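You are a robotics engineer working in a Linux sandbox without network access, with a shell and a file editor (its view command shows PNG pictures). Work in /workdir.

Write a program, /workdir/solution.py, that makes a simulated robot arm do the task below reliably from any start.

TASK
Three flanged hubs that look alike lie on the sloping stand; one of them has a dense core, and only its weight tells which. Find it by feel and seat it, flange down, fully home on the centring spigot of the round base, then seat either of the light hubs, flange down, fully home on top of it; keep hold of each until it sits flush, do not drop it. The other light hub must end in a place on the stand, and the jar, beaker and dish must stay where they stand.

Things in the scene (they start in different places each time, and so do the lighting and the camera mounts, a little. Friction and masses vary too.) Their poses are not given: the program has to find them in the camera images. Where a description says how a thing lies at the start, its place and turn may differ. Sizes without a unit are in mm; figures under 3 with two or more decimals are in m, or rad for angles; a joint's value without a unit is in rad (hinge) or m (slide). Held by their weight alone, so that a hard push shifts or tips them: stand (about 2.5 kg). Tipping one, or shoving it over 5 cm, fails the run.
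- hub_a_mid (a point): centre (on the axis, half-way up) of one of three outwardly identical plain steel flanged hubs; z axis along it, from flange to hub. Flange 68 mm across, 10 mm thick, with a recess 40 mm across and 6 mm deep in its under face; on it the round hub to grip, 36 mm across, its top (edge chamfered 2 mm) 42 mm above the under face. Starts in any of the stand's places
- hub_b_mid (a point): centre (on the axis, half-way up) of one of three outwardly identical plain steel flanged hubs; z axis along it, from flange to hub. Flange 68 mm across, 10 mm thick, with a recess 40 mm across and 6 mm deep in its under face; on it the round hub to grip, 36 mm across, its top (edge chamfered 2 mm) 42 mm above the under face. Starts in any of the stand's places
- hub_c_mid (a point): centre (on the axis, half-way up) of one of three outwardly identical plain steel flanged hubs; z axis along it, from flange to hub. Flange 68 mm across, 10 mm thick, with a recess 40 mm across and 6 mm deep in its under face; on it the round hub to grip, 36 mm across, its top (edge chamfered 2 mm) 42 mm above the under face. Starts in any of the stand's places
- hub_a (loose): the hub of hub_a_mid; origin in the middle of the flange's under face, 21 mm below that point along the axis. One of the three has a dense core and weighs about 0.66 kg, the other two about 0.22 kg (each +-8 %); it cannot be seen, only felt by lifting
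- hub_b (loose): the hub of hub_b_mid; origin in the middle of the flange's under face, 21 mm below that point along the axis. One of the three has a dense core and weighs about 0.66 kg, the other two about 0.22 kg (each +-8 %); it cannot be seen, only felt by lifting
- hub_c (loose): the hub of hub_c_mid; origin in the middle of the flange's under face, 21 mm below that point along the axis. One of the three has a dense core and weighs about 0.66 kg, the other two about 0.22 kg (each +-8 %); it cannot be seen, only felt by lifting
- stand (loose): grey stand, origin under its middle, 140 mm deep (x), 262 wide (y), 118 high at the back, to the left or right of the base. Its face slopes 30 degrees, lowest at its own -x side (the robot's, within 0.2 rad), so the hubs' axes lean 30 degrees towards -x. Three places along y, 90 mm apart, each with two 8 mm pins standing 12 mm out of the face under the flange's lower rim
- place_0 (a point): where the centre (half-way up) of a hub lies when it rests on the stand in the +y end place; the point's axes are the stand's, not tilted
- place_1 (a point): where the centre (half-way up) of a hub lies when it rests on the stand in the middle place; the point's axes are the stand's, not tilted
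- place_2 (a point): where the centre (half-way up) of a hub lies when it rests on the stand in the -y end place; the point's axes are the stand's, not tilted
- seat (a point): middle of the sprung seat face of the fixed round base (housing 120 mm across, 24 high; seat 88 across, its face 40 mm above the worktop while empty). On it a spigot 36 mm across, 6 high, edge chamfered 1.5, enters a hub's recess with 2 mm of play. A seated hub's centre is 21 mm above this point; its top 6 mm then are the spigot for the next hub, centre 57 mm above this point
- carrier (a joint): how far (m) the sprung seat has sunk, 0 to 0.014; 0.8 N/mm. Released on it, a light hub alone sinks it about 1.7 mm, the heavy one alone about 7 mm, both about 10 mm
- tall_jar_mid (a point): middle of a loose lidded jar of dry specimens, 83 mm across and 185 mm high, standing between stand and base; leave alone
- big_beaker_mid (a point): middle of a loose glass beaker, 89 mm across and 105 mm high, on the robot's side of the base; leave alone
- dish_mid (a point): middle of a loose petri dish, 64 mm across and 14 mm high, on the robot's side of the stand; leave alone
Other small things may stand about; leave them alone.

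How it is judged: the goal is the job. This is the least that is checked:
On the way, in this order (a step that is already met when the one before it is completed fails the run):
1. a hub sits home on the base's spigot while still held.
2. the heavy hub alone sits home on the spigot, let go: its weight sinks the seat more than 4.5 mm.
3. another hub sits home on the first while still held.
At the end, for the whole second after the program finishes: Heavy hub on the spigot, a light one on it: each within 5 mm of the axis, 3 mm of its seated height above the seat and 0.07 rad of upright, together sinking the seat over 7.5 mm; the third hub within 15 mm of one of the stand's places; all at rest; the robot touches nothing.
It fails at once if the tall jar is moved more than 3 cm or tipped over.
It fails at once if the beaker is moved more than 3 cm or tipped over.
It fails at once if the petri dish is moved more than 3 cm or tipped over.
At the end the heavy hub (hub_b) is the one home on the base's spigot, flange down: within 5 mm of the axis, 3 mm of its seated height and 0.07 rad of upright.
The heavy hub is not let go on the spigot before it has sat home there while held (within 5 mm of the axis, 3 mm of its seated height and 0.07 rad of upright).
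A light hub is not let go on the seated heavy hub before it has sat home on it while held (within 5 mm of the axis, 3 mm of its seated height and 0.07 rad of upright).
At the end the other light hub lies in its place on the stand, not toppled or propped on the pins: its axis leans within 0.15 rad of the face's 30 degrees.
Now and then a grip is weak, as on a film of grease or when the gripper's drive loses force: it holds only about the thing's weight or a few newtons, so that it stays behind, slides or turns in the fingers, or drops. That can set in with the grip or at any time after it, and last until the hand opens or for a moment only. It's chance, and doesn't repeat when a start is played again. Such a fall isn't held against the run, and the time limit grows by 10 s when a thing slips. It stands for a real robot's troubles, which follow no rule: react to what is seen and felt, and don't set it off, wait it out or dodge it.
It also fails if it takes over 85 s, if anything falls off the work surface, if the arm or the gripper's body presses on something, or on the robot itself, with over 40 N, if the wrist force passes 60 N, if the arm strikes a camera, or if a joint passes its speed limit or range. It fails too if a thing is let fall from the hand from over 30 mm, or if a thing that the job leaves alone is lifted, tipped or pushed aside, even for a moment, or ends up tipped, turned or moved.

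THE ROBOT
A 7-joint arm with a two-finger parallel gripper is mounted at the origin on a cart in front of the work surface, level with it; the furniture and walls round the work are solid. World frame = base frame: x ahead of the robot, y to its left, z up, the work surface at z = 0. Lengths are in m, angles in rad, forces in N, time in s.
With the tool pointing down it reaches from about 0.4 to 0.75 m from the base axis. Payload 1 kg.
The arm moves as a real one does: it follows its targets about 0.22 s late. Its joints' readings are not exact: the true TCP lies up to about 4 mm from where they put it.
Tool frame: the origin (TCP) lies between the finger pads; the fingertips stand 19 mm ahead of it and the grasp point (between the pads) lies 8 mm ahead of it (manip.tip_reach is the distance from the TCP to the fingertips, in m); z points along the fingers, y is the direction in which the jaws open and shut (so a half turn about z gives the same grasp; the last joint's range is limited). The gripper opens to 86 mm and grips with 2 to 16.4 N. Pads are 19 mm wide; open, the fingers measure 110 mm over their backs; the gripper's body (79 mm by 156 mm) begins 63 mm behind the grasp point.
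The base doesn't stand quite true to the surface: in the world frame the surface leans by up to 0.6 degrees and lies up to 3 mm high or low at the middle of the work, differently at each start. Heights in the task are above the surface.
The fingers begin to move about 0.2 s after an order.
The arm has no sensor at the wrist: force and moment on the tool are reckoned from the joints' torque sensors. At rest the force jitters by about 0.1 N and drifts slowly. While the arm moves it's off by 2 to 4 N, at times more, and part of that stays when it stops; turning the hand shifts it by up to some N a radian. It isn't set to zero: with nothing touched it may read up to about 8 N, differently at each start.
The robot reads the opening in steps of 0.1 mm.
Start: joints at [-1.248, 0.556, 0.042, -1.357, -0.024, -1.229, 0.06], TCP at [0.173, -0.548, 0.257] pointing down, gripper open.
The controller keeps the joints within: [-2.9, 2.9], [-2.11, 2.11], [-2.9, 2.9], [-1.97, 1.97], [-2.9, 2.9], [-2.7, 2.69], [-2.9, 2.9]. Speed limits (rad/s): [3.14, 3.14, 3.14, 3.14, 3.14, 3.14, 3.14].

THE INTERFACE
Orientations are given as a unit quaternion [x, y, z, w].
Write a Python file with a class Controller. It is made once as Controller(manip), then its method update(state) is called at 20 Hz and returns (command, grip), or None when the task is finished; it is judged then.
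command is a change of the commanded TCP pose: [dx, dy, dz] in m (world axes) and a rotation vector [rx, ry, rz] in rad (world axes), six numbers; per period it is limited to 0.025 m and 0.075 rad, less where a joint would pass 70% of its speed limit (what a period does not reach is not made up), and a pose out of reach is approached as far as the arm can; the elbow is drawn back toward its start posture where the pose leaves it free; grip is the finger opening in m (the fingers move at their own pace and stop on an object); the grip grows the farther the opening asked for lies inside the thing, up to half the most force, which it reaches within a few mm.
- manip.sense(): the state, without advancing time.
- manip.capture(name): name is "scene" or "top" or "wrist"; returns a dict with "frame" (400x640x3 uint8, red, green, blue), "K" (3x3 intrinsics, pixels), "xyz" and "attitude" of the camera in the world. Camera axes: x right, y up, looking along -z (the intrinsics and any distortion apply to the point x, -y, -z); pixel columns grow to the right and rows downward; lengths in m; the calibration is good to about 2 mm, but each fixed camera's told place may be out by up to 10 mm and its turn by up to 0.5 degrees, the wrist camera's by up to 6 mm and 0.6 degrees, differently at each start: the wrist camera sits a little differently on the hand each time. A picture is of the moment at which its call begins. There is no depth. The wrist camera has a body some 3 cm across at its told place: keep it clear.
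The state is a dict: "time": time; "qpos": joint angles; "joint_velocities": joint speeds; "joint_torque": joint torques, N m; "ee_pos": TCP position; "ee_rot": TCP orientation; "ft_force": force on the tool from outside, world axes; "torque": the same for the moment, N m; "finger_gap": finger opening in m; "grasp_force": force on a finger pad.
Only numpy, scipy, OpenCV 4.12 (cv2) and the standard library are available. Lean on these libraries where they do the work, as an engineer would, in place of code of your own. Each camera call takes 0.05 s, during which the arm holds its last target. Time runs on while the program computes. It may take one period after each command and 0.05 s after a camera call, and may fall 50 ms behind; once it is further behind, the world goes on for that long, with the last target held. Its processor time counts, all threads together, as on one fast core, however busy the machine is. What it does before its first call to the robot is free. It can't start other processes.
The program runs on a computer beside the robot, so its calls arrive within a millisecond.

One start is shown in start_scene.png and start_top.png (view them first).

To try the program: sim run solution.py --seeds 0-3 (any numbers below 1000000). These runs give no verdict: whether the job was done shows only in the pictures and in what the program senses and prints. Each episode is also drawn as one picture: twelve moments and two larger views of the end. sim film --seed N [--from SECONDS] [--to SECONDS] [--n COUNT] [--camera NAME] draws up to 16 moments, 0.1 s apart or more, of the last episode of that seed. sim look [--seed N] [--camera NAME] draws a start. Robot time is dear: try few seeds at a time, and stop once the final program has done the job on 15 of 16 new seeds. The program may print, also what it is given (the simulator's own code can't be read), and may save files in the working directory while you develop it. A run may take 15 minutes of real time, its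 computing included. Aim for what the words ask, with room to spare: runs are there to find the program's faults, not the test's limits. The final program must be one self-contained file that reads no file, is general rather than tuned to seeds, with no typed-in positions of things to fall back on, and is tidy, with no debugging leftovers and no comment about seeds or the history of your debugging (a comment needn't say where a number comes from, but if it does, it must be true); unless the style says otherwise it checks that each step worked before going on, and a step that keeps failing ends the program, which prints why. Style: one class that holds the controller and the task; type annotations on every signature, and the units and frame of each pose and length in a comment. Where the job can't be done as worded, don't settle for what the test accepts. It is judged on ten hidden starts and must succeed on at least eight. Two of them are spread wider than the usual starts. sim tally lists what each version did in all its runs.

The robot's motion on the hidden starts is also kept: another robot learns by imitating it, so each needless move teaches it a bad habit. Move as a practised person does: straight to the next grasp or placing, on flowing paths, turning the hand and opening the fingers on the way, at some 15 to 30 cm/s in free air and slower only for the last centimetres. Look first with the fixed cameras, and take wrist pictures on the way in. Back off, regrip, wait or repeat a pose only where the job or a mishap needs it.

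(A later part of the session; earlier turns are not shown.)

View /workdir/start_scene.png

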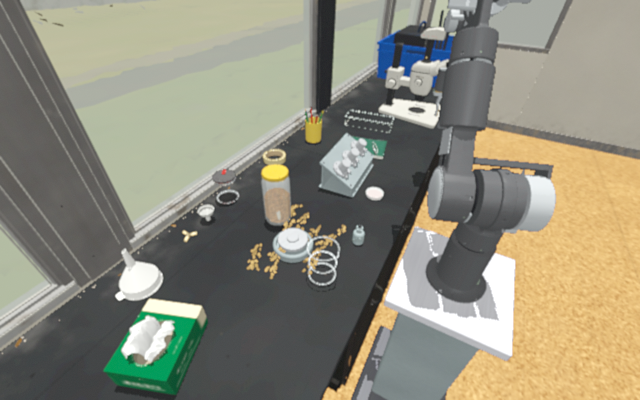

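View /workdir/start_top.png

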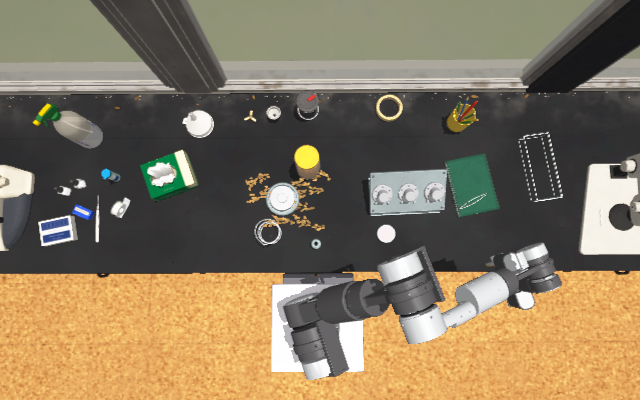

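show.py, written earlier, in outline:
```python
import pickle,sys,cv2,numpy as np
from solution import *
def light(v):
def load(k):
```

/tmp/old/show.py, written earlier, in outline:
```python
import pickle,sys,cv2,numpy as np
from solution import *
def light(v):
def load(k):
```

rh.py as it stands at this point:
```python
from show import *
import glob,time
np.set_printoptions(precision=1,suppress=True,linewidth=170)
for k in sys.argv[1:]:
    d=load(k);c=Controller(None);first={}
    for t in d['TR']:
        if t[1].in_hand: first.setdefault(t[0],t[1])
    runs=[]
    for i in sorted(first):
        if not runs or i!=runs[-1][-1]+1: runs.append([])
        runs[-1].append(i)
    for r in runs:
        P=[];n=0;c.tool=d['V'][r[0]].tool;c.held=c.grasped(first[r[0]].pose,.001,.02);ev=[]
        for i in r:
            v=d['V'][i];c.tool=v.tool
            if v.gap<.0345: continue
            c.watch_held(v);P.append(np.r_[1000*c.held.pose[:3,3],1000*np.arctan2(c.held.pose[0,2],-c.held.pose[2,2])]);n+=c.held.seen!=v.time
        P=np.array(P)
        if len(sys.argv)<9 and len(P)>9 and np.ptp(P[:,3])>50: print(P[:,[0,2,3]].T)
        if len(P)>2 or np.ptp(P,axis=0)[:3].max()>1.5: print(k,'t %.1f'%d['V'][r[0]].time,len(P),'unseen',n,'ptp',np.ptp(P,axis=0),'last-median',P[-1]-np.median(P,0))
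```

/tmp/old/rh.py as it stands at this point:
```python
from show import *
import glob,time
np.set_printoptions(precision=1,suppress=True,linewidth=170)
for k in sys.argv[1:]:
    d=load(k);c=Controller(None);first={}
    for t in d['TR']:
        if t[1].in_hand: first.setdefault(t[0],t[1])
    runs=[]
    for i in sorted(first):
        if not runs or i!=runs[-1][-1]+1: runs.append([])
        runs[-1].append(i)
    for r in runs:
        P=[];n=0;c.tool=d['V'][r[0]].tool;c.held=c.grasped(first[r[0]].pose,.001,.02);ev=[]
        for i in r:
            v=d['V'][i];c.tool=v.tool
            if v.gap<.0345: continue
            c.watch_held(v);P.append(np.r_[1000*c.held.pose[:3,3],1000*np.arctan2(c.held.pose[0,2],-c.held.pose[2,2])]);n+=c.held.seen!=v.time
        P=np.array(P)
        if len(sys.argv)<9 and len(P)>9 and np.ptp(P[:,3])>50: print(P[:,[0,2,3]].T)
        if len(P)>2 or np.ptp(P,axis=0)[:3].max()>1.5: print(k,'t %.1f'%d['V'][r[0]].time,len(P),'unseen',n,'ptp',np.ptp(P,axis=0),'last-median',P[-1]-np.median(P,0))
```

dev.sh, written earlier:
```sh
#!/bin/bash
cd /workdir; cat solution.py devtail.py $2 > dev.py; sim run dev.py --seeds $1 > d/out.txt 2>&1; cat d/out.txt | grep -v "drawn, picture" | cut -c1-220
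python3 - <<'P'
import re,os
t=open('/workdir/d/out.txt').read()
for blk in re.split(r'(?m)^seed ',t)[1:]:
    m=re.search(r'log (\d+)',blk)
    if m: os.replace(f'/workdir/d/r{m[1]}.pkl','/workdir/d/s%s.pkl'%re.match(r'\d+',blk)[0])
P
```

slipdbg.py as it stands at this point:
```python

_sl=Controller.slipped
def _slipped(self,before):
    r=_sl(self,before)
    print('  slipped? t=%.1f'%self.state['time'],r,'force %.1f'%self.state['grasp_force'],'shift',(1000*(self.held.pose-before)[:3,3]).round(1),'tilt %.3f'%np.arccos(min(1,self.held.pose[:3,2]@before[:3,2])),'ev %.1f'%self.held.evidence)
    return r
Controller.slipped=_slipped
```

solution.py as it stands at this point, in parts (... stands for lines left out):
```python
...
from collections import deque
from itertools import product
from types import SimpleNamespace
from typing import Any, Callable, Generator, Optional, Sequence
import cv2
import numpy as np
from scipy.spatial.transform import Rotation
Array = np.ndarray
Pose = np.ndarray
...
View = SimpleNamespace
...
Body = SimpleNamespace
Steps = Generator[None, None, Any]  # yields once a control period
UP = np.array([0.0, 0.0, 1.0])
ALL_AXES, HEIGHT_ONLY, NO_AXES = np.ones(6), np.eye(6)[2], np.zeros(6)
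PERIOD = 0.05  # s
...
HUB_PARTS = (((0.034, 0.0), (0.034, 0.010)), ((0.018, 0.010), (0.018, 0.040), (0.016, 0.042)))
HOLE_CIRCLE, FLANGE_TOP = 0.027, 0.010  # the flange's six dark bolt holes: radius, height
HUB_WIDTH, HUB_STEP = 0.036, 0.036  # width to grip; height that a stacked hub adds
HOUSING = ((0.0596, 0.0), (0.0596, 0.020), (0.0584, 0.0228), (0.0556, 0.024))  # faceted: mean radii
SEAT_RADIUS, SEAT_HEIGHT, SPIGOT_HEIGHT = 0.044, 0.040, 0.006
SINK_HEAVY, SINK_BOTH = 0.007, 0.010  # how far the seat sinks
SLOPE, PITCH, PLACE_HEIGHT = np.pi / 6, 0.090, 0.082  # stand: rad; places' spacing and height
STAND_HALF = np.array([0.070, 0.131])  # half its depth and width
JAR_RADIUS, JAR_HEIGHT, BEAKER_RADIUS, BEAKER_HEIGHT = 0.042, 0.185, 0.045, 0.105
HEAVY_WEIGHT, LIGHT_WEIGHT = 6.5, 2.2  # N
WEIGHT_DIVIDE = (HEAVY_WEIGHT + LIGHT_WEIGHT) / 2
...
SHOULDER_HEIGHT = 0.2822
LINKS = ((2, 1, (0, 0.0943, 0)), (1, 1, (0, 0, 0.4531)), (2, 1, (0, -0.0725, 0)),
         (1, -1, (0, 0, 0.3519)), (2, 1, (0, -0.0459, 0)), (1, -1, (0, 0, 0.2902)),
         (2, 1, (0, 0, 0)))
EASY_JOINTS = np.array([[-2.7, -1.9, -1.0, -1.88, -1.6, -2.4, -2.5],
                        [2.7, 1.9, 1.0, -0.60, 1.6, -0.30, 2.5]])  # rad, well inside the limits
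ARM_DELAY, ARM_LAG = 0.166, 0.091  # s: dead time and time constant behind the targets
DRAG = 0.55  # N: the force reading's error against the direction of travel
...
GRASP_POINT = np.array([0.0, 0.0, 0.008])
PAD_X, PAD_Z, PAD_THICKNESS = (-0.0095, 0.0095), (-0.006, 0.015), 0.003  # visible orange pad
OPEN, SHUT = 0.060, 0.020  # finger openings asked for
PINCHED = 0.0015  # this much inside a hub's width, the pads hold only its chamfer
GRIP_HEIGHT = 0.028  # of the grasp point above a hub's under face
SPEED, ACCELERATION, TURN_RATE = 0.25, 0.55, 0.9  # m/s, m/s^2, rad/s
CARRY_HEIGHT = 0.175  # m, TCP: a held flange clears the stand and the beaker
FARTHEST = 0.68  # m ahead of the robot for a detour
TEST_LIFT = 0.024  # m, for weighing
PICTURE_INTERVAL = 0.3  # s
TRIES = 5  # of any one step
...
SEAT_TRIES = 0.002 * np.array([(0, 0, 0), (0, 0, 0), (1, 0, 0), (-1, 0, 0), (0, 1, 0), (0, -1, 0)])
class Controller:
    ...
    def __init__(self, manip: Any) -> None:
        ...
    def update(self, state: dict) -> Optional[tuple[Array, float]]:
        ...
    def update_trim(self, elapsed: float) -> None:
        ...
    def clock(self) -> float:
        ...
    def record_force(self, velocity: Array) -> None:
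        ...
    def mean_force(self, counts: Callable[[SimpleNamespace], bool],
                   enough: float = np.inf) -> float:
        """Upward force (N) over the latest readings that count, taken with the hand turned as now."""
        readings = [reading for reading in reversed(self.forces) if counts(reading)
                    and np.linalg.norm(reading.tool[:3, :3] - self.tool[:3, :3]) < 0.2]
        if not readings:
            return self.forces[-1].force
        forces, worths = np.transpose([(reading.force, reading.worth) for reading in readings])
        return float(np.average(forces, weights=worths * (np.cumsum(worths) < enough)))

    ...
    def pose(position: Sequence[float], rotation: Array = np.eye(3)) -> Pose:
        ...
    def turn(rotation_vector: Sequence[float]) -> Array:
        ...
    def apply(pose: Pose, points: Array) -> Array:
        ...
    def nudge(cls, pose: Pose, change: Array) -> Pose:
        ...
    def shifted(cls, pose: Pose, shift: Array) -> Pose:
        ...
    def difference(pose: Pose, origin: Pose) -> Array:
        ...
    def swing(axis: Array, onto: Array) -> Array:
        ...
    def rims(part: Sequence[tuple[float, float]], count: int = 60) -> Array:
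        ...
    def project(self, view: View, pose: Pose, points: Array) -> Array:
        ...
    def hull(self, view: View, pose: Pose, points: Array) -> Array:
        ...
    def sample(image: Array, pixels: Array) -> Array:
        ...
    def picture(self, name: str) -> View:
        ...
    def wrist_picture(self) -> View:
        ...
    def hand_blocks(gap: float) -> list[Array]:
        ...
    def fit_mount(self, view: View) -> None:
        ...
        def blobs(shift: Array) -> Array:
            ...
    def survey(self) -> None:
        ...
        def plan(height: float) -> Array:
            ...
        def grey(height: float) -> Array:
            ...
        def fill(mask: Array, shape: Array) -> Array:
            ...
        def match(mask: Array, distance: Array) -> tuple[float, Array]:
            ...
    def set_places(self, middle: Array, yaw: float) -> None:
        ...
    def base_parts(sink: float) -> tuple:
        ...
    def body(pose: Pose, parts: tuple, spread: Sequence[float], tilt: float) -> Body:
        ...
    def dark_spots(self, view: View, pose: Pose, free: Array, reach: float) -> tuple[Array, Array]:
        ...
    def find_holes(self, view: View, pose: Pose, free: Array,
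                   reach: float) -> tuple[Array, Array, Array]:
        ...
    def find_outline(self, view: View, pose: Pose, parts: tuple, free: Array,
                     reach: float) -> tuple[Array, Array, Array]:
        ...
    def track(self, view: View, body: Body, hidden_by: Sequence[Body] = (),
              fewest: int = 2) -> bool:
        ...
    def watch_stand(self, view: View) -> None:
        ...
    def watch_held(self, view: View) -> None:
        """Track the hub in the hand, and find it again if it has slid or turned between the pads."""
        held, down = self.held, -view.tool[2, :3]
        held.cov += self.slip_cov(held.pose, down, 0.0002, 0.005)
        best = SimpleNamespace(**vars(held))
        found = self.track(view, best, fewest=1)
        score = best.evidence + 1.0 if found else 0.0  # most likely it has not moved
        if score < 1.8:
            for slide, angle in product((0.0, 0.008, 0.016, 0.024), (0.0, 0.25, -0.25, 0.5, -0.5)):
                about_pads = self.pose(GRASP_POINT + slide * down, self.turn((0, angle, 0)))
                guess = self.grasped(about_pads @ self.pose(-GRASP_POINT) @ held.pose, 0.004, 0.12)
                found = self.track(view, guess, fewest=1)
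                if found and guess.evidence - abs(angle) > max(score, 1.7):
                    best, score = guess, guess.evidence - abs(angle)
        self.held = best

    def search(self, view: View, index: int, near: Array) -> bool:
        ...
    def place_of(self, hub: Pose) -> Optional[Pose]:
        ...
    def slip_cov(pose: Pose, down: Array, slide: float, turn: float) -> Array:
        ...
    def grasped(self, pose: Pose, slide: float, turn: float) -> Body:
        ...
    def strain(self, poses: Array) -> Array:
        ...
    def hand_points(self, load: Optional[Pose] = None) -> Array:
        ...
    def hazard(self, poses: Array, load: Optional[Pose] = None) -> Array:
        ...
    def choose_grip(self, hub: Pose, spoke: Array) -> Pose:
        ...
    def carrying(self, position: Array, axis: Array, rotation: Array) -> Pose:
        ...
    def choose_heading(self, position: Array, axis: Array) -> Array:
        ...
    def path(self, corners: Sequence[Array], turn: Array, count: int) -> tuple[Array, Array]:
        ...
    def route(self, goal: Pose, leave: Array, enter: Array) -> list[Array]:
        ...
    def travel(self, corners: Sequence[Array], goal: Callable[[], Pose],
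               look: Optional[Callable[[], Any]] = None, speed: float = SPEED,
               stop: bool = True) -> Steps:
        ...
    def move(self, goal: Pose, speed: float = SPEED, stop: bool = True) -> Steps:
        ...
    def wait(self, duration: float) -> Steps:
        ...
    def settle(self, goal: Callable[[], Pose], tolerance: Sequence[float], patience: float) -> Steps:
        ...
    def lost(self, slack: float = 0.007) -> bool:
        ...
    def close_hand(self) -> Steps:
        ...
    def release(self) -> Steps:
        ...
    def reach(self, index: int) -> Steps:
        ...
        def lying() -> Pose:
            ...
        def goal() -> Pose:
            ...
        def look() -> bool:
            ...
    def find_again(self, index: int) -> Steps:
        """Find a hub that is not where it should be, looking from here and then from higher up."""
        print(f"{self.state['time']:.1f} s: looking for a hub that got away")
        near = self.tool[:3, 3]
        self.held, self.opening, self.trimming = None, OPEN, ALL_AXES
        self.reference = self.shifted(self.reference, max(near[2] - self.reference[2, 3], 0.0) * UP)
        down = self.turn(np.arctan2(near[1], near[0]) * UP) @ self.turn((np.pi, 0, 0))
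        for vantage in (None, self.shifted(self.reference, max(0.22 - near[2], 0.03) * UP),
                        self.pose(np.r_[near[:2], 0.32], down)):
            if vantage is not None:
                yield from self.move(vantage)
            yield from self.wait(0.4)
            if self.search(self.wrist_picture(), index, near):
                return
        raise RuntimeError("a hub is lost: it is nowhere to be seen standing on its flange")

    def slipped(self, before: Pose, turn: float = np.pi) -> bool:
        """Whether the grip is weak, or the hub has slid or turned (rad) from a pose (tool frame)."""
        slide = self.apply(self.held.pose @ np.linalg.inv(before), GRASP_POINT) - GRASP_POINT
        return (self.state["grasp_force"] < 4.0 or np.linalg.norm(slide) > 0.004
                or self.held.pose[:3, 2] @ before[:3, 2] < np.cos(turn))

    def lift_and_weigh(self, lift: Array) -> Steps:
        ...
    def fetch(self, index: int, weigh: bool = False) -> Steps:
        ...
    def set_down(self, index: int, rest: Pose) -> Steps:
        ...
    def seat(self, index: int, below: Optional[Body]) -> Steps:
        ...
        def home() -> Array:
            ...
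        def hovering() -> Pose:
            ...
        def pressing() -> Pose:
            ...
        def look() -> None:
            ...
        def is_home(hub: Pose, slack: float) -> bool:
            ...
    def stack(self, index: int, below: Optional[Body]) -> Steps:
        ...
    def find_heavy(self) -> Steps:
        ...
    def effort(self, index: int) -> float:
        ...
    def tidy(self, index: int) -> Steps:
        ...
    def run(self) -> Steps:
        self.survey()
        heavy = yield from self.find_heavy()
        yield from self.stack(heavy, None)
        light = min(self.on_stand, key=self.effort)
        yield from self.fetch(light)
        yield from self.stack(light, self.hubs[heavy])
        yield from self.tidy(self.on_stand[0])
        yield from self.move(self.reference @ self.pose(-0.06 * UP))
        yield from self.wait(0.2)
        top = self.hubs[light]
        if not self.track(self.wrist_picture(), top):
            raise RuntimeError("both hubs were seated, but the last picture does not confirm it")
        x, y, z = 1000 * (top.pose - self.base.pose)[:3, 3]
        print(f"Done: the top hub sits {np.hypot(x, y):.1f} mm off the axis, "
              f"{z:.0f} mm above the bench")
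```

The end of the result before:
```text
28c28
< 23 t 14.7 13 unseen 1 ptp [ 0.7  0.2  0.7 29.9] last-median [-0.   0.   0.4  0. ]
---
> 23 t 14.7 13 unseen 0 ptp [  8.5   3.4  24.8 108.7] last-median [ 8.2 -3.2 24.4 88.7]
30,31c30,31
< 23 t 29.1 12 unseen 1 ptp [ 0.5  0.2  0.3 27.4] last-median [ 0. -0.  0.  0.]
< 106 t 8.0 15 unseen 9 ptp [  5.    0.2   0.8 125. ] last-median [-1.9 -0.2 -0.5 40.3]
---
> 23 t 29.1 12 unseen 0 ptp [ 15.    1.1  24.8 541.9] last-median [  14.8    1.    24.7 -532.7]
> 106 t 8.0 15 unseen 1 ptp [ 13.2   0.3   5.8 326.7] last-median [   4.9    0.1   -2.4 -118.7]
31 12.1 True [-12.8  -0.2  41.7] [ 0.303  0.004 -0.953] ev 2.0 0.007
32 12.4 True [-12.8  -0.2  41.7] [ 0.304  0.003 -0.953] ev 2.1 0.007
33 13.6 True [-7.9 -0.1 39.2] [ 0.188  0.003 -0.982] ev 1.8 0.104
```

```bash
cd /workdir && python3 -m pyflakes solution.py; awk 'length>104{print FILENAME":"NR": "length}' solution.py; ./dev.sh 106-106 slipdbg.py; sim run solution.py --seeds 200-203
cat > ends.py <<'E'
import cv2,numpy as np,sys,glob,os
I=[]
for k in sys.argv[1:]:
    f=max(glob.glob(f'pics/film_*_{k}.png'),key=os.path.getmtime);im=cv2.imread(f)[675:].copy()
    cv2.putText(im,k,(480,30),0,1,(0,255,255),2);I.append(im[:400])
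cv2.imwrite('d/W.png',np.vstack(I))
E
python3 ends.py 200 201 202 203
```

View /workdir/d/W.png

```text
solution.py:146: 105
seed 106: ran (6.07 s, 0.38 s of it while the program computed)
  peaks (forces smoothed over 0.04 s; joint_speed as a share of its limit): {'wrist_N': 3.58, 'joint_speed': 0.24}
  printed:
    Traceback (most recent call last):
      File "/workdir/dev.py", line 1100, in update
        try: r=super().update(st)
               ~~~~~~~~~~~~~~^^^^
      File "/workdir/dev.py", line 114, in update
        next(self.task)
        ~~~~^^^^^^^^^^^
      File "/workdir/dev.py", line 1069, in run
        heavy = yield from self.find_heavy()
                ^^^^^^^^^^^^^^^^^^^^^^^^^^^^
      File "/workdir/dev.py", line 1035, in find_heavy
        rest, weight = yield from self.fetch(index, weigh=True)
                       ^^^^^^^^^^^^^^^^^^^^^^^^^^^^^^^^^^^^^^^^
      File "/workdir/dev.py", line 935, in fetch
        if not self.slipped(gripped, turn=0.17 * (attempt + 1)):
               ~~~~~~~~~~~~^^^^^^^^^^^^^^^^^^^^^^^^^^^^^^^^^^^^
    TypeError: _slipped() got an unexpected keyword argument 'turn'
    log 88020
1 run
seed 200: ran (34.62 s, 0.87 s of it while the program computed)
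  peaks (forces smoothed over 0.04 s; joint_speed as a share of its limit): {'wrist_N': 7.53, 'joint_speed': 0.34}
  printed:
    7.4 s: the hub from place 0 weighs 1.6 N
    11.6 s: looking for a hub that got away
    16.4 s: the hub slips, gripping it again
    19.1 s: the hub from place 1 weighs 6.1 N
    Done: the top hub sits 1.4 mm off the axis, 67 mm above the bench
seed 201: ran (26.8 s, 0.7 s of it while the program computed)
  peaks (forces smoothed over 0.04 s; joint_speed as a share of its limit): {'wrist_N': 7.49, 'joint_speed': 0.25}
  printed:
    7.3 s: looking for a hub that got away
    9.8 s: the hub from place 0 weighs 6.2 N
    Done: the top hub sits 3.0 mm off the axis, 68 mm above the bench
seed 202: ran (26.51 s, 0.36 s of it while the program computed)
  peaks (forces smoothed over 0.04 s; joint_speed as a share of its limit): {'wrist_N': 7.18, 'joint_speed': 0.25}
  printed:
    7.1 s: the hub from place 0 weighs 2.2 N
    11.2 s: the hub from place 1 weighs 6.6 N
    Done: the top hub sits 2.3 mm off the axis, 67 mm above the bench
seed 203: ran (30.69 s, 0.54 s of it while the program computed)
  peaks (forces smoothed over 0.04 s; joint_speed as a share of its limit): {'wrist_N': 7.29, 'joint_speed': 0.29}
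  printed:
    6.8 s: the hub from place 0 weighs 1.8 N
    11.1 s: the hub from place 1 weighs 1.9 N
    15.3 s: the hub from place 2 weighs 6.4 N
    Stopped: both hubs were seated, but the last picture does not confirm it
seed 200 drawn, picture: /workdir/pics/film_56_200.png
seed 201 drawn, picture: /workdir/pics/film_56_201.png
seed 202 drawn, picture: /workdir/pics/film_56_202.png
seed 203 drawn, picture: /workdir/pics/film_56_203.png
4 run
```

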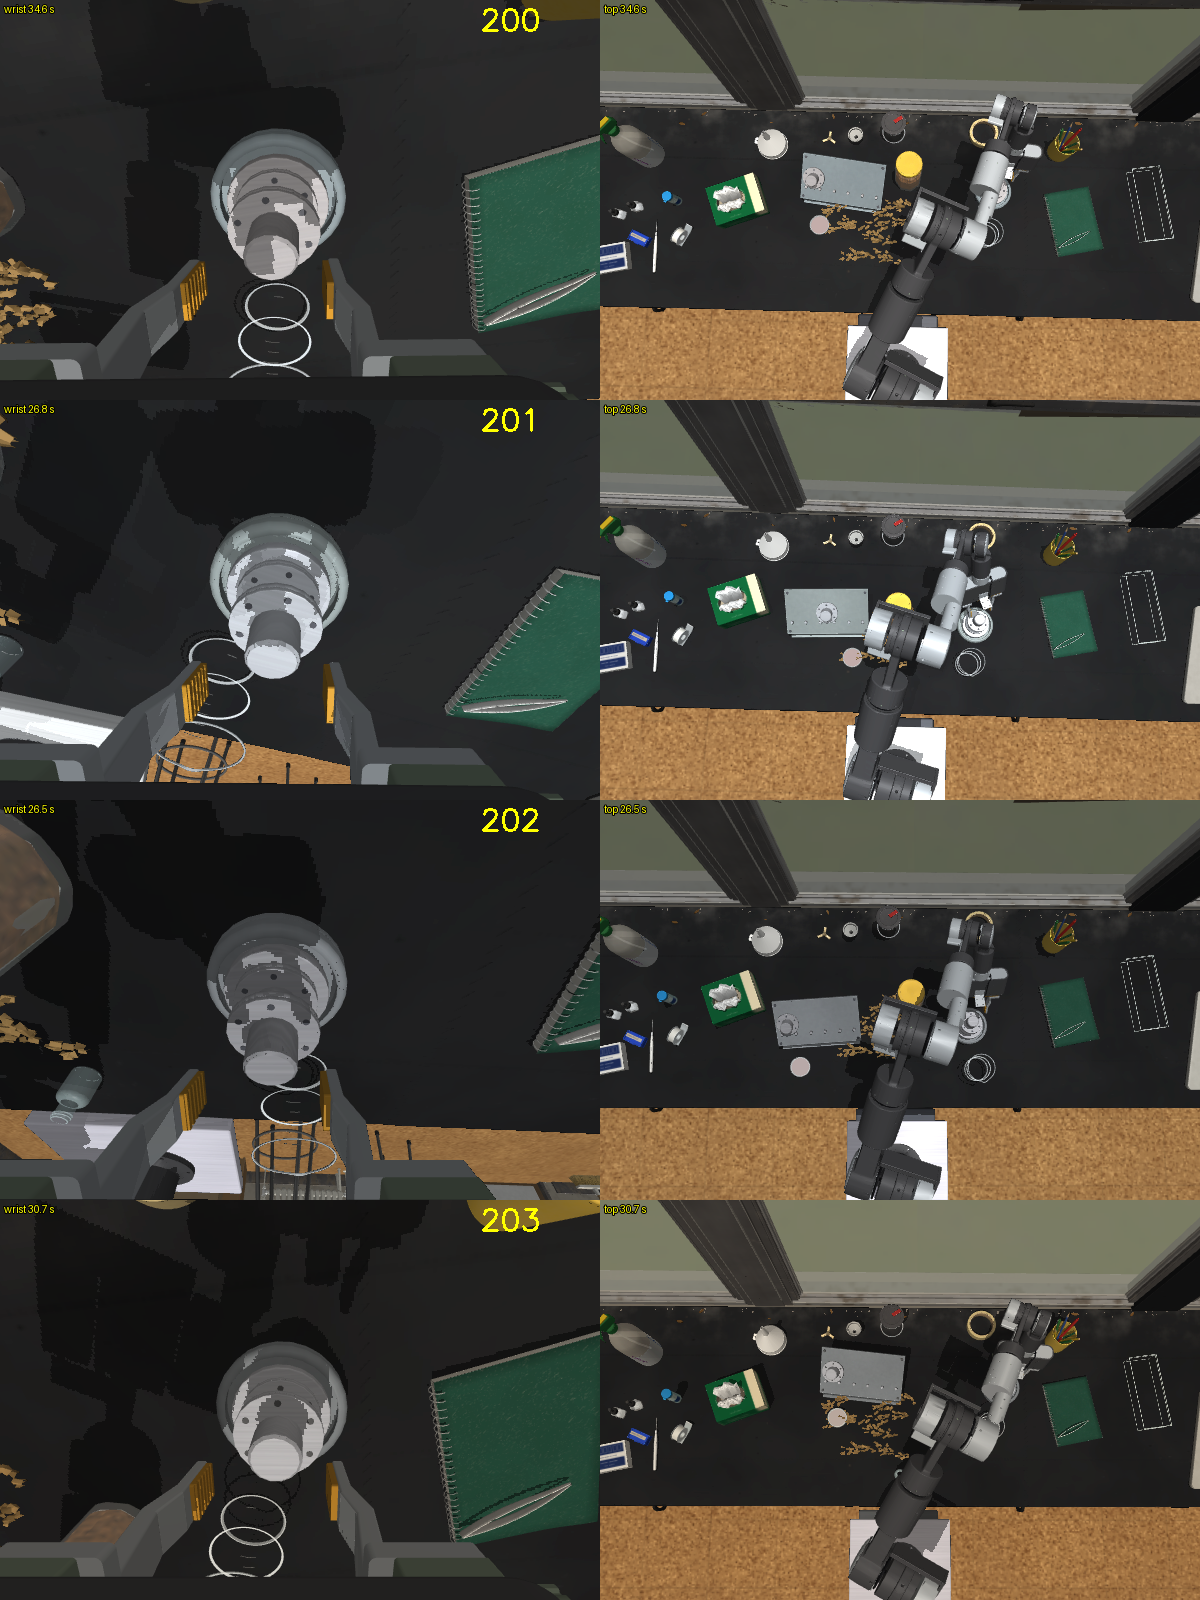

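```bash
cd /workdir && sim film --seed 200 --from 10.4 --to 19.4 --n 16 --camera wrist; sed -i 's/def _slipped(self,before):/def _slipped(self,before,**k):/; s/_sl(self,before)/_sl(self,before,**k)/' slipdbg.py; ./dev.sh 203-203 slipdbg.py
```

View /workdir/pics/part_2_200.png

```text
picture: /workdir/pics/part_2_200.png
seed 203: ran (30.42 s, 0.42 s of it while the program computed)
  peaks (forces smoothed over 0.04 s; joint_speed as a share of its limit): {'wrist_N': 7.29, 'joint_speed': 0.32}
  printed:
      slipped? t=6.8 False force 8.2 shift [-0.1 -0.   0. ] tilt 0.002 ev 3.2
    6.8 s: the hub from place 0 weighs 1.8 N
      slipped? t=11.1 False force 8.2 shift [-0. -0. -0.] tilt 0.001 ev 3.5
    11.1 s: the hub from place 1 weighs 1.5 N
      slipped? t=15.3 False force 8.2 shift [-0.   0.  -0.3] tilt 0.005 ev 3.7
    15.3 s: the hub from place 2 weighs 6.1 N
      seat [ 0.9 -0.1 33.8] [-0.002  0.002] inhand [ 7.5  0.1 34.3] [-0.25  0.   -0.97] ev 4.7 3.2
      slipped? t=23.9 False force 8.2 shift [-0.  0. -0.] tilt 0.002 ev 3.5
      seat [ 1.1 -0.4 67.1] [-0.001  0.001] inhand [ 3.8  0.3 35.7] [-0.16 -0.   -0.99] ev 4.4 3.2
    Stopped: both hubs were seated, but the last picture does not confirm it
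    log 97762
1 run
```

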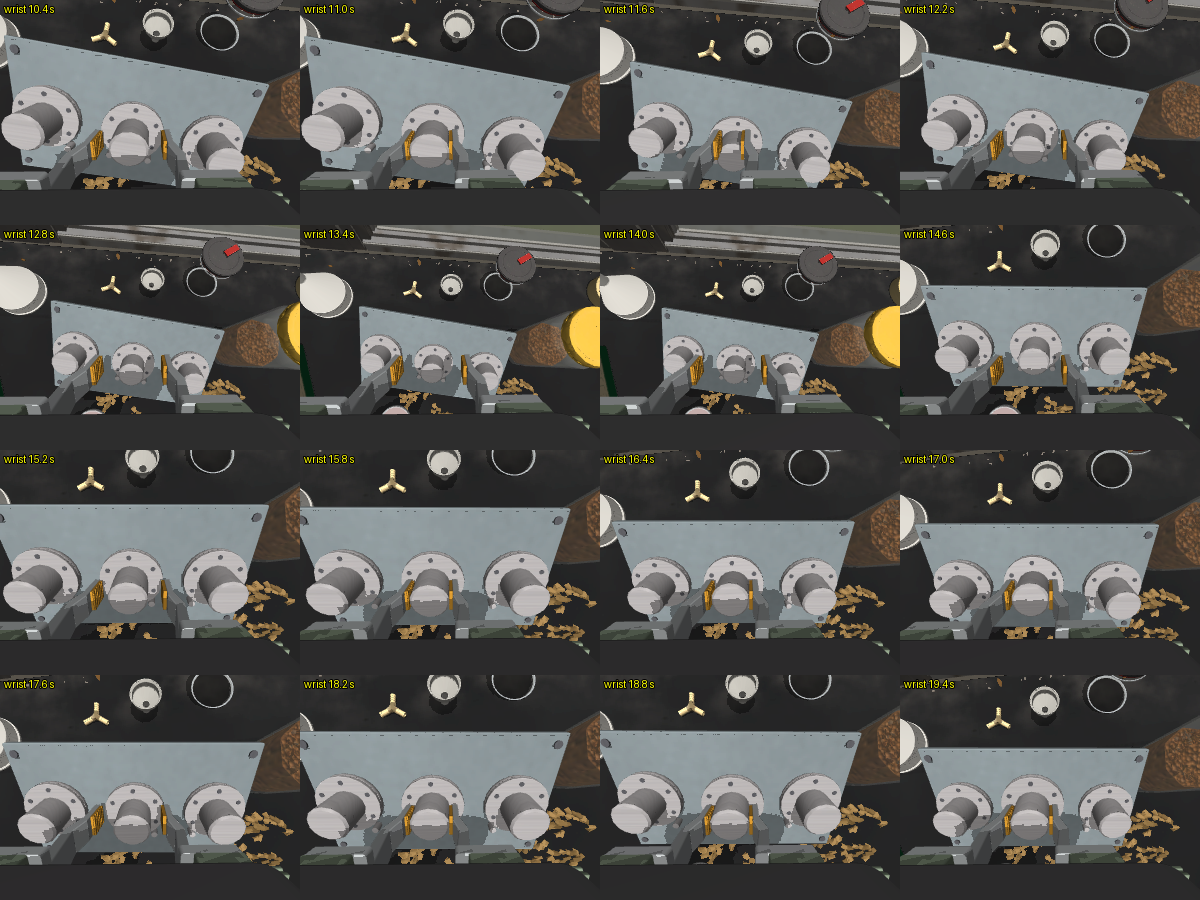

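```bash
cd /workdir && python3 - <<'E'
from show import *
d=load(203);c=Controller(None)
for i,b,h,ok,p in d['TR'][-3:]:
    v=d['V'][i];print(i,v.time,ok,b.in_hand,(1000*(p-d['base'].pose)[:3,3]).round(1),np.sqrt(b.cov.diagonal()).round(4),b.seen)
    if not b.in_hand:
        s,u=c.dark_spots(v,b.pose,v.free,.008);print((1000*s).round(1),u.round(2));print(c.find_holes(v,b.pose,v.free,.008))
n=len(d['V']);cv2.imwrite('d/W.png',np.hstack([draw(d,i,2.5,(180,420,90,330)) for i in range(n-3,n)])[...,::-1])
E
```

View /workdir/d/W.png

```text
67 27.6167 True True [-576.3  332.6   30.2] [0.0003 0.0001 0.0003 0.0044 0.0124 0.0041] 26.5667
68 27.9667 True False [ 1.3 -0.3 68.4] [0.0015 0.0015 0.002  0.02   0.02   0.3007] -1.0
[29.5-22.1j 26.6 +0.2j 13.1+23.8j] [0.03 0.02 0.05]
(array([[0.027     , 0.        , 0.01      ],
       [0.0135    , 0.02338269, 0.01      ]]), array([[292.36807914, 195.40109864],
       [252.30822325, 216.19934157]]), array([0.3, 0.3], dtype=float32))
69 29.0667 False False [ 1.3 -0.3 68.4] [0.0004 0.0003 0.0005 0.0119 0.0154 0.0097] 27.9667
[27.6-0.j] [0.04]
(array([[0.027, 0.   , 0.01 ]]), array([[300.31377583, 174.44982526]]), array([0.3], dtype=float32))
```

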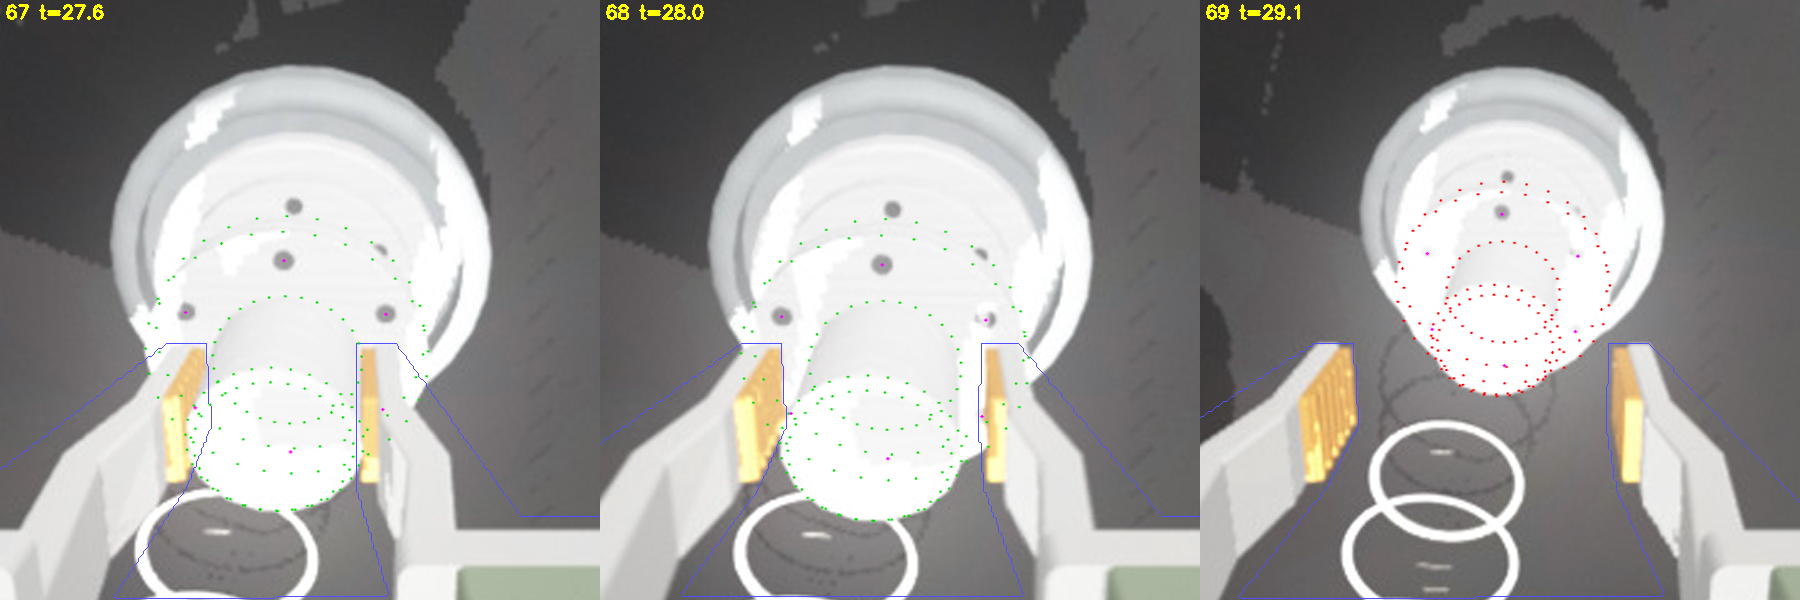

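```bash
cd /workdir && python3 rh.py 4 5 6 7 8 9 10 11 12 13 14 15 16 17 18 19 20 21 22 23 24 203 > /tmp/rh1.txt; python3 - <<'E'
s=open('/workdir/solution.py').read()
def rep(a,b):
    global s
    assert s.count(a)==1,a
    s=s.replace(a,b)
rep('''                found = self.track(view, guess, fewest=1)
                if found and guess.evidence - abs(angle) > max(score, 1.7):
                    best, score = guess, guess.evidence - abs(angle)
''','''                doubt = abs(angle) + slide / 0.04
                if self.track(view, guess, fewest=1) and guess.evidence - doubt > max(score, 1.7):
                    best, score = guess, guess.evidence - doubt
''')
rep("if not self.track(self.wrist_picture(), top):","if not self.track(self.wrist_picture(), top, fewest=1):")
rep('''            if vantage is not None:
                yield from self.move(vantage)
            yield from self.wait(0.4)
''','''            if vantage is None:
                yield from self.wait(0.3)  # the opening fingers hide its holes
            else:
                yield from self.move(vantage)
            yield from self.wait(0.35)
''')
rep('''"""Upward force (N) over the latest readings that count, taken with the hand turned as now."""''','''"""Upward force (N) over the latest readings that count, of those with the hand as now."""''') if 0 else None
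open('/workdir/solution.py','w').write(s)
E
sed -n 146p solution.py; python3 rh.py 4 5 6 7 8 9 10 11 12 13 14 15 16 17 18 19 20 21 22 23 24 203 > /tmp/rh4.txt; diff /tmp/rh1.txt /tmp/rh4.txt; grep ^203 /tmp/rh4.txt
python3 - <<'E'
from show import *
d=load(203);c=Controller(None);i,b,*_=d['TR'][-1];print(c.track(d['V'][i],b,fewest=1),b.evidence,1000*(b.pose-d['base'].pose)[:3,3])
# finger opening time after a lost hub
for k in (21,22,23,24):
    L=load(k)['L']
    for a,b in zip(L,L[1:]):
        if a['op']<.03 and b['op']>.05 and b['finger_gap']<.03:
            print(k,[('%.2f'%(r['time']-b['time']),round(1000*r['finger_gap'])) for r in L if 0<=r['time']-b['time']<.9][::2])
E
```

```text
        force = self.state["ft_force"][2] + DRAG * velocity[2] / np.hypot(np.linalg.norm(velocity), 0.01)
1c1
< 4 t 6.0 2 unseen 0 ptp [ 2.9  0.   5.3 17.2] last-median [ 1.5 -0.   2.7 -8.6]
---
> 4 t 6.0 2 unseen 0 ptp [ 2.6  0.1  4.6 18.7] last-median [1.3 0.  2.3 9.4]
20c20
< 11 t 10.2 2 unseen 0 ptp [  5.2   0.1   4.3 146.3] last-median [-2.6 -0.   2.2 73.2]
---
> 11 t 10.2 2 unseen 0 ptp [  5.4   0.1   3.7 171.5] last-median [-2.7 -0.   1.8 85.7]
30c30
< 14 t 12.6 3 unseen 0 ptp [ 3.4  0.4 13.3 16. ] last-median [-3.1  0.4 12.9 -4.6]
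---
> 14 t 12.6 3 unseen 0 ptp [ 3.4  0.4 13.2 15.7] last-median [-3.   0.4 12.8 -4.3]
34c34
< 15 t 10.8 2 unseen 0 ptp [ 4.6  0.4 16.2  2.6] last-median [-2.3 -0.2  8.1 -1.3]
---
> 15 t 10.8 2 unseen 0 ptp [ 4.6  0.1 14.9 16.2] last-median [-2.3 -0.   7.4  8.1]
37c37
< 16 t 5.7 16 unseen 0 ptp [ 11.    0.2   6.2 304.5] last-median [-0.4 -0.  -0.3 19.4]
---
> 16 t 5.7 16 unseen 0 ptp [ 11.1   0.2   6.  306.4] last-median [-0.4 -0.  -0.3 18.3]
47c47
< 21 t 6.0 2 unseen 0 ptp [ 6.8  0.5 12.3 30.7] last-median [-3.4 -0.2  6.1 15.3]
---
> 21 t 6.0 2 unseen 0 ptp [ 6.4  0.2 11.5 26.2] last-median [-3.2 -0.1  5.7 13.1]
54c54
< 22 t 47.7 2 unseen 0 ptp [ 2.4  0.  11.  33.3] last-median [-1.2 -0.   5.5 16.6]
---
> 22 t 47.7 2 unseen 0 ptp [ 1.   0.   9.1 20.4] last-median [ -0.5  -0.    4.6 -10.2]
56c56
< 23 t 14.7 13 unseen 0 ptp [  8.5   3.4  24.8 108.7] last-median [ 8.2 -3.2 24.4 88.7]
---
> 23 t 14.7 13 unseen 1 ptp [ 0.7  0.2  0.7 29.9] last-median [-0.   0.   0.4  0. ]
58c58
< 23 t 29.1 12 unseen 0 ptp [ 15.    1.1  24.8 541.9] last-median [  14.8    1.    24.7 -532.7]
---
> 23 t 29.1 12 unseen 1 ptp [ 0.5  0.2  0.3 27.4] last-median [ 0. -0.  0.  0.]
203 t 14.5 11 unseen 0 ptp [ 0.6  0.2  0.9 23.7] last-median [ 0.   0.1 -0.1  0. ]
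203 t 23.3 12 unseen 0 ptp [ 0.7  0.2  0.6 30. ] last-median [-0.   0.  -0.1  4.3]
True 2.232575917264508 [ 1.70693549 -0.49603612 68.26749245]
21 [('0.00', 20), ('0.15', 20), ('0.25', 20), ('0.35', 31), ('0.62', 60), ('0.72', 60), ('0.87', 60)]
21 [('0.00', 27), ('0.10', 21), ('0.20', 20), ('0.30', 31), ('0.40', 49), ('0.65', 60), ('0.75', 60), ('0.85', 60)]
22 [('0.00', 20), ('0.15', 20), ('0.25', 20), ('0.35', 31), ('0.64', 60), ('0.79', 60), ('0.89', 60)]
22 [('0.00', 20), ('0.15', 20), ('0.25', 20), ('0.35', 31), ('0.64', 60), ('0.74', 60), ('0.84', 60)]
22 [('0.00', 20), ('0.10', 20), ('0.20', 20), ('0.30', 31), ('0.40', 49), ('0.68', 60), ('0.82', 60)]
22 [('0.00', 20), ('0.10', 20), ('0.20', 20), ('0.30', 31), ('0.40', 49), ('0.64', 60), ('0.74', 60), ('0.84', 60)]
22 [('0.00', 20), ('0.10', 20), ('0.20', 20), ('0.30', 31), ('0.40', 49), ('0.61', 60), ('0.71', 60), ('0.81', 60)]
23 [('0.00', 26), ('0.10', 21), ('0.20', 20), ('0.30', 31), ('0.40', 49), ('0.69', 60), ('0.84', 60)]
23 [('0.00', 27), ('0.10', 21), ('0.20', 20), ('0.30', 31), ('0.40', 49), ('0.64', 60), ('0.74', 60), ('0.84', 60)]
24 [('0.00', 23), ('0.10', 20), ('0.20', 20), ('0.30', 31), ('0.40', 49), ('0.55', 59), ('0.65', 60), ('0.80', 60)]
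24 [('0.00', 27), ('0.10', 21), ('0.20', 20), ('0.30', 31), ('0.40', 49), ('0.66', 60), ('0.76', 60), ('0.86', 60)]
```

```bash
cd /workdir && python3 - <<'E'
s=open('/workdir/solution.py').read()
def rep(a,b):
    global s
    assert s.count(a)==1,a
    s=s.replace(a,b)
rep("self.wait(0.3)  # the opening","self.wait(0.2)  # the opening")
rep("np.linalg.norm(slide) > 0.004\n","np.linalg.norm(slide) > 0.0035\n")
rep('''        force = self.state["ft_force"][2] + DRAG * velocity[2] / np.hypot(np.linalg.norm(velocity), 0.01)
''','''        rising = velocity[2] / np.hypot(np.linalg.norm(velocity), 0.01)
        force = self.state["ft_force"][2] + DRAG * rising
''')
open('/workdir/solution.py','w').write(s)
E
python3 -m pyflakes solution.py; md5sum solution.py; sim run solution.py --seeds 300-303 | grep -v drawn; python3 ends.py 300 301 302 303
```

View /workdir/d/W.png

```text
7197896f41e1784e4409ce479e9c15aa  solution.py
seed 300: ran (29.47 s, 0.38 s of it while the program computed)
  peaks (forces smoothed over 0.04 s; joint_speed as a share of its limit): {'wrist_N': 10.69, 'joint_speed': 0.39}
  printed:
    4.6 s: the hub from place 2 weighs 2.2 N
    8.9 s: the hub from place 1 weighs 1.4 N
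    13.6 s: the hub from place 0 weighs 6.2 N
    Done: the top hub sits 0.6 mm off the axis, 69 mm above the bench
seed 301: ran (24.24 s, 0.49 s of it while the program computed)
  peaks (forces smoothed over 0.04 s; joint_speed as a share of its limit): {'wrist_N': 6.45, 'joint_speed': 0.34}
  printed:
    4.7 s: the hub from place 2 weighs 2.3 N
    8.9 s: the hub from place 1 weighs 5.7 N
    Done: the top hub sits 1.1 mm off the axis, 68 mm above the bench
seed 302: ran (24.29 s, 0.44 s of it while the program computed)
  peaks (forces smoothed over 0.04 s; joint_speed as a share of its limit): {'wrist_N': 8.11, 'joint_speed': 0.37}
  printed:
    4.5 s: the hub from place 2 weighs 1.7 N
    8.8 s: the hub from place 1 weighs 7.1 N
    Done: the top hub sits 0.6 mm off the axis, 67 mm above the bench
seed 303: ran (25.96 s, 0.31 s of it while the program computed)
  peaks (forces smoothed over 0.04 s; joint_speed as a share of its limit): {'wrist_N': 8.36, 'joint_speed': 0.29}
  printed:
    4.5 s: the hub from place 2 weighs 2.1 N
    8.8 s: the hub from place 1 weighs 6.4 N
    Done: the top hub sits 2.0 mm off the axis, 68 mm above the bench
4 run
```

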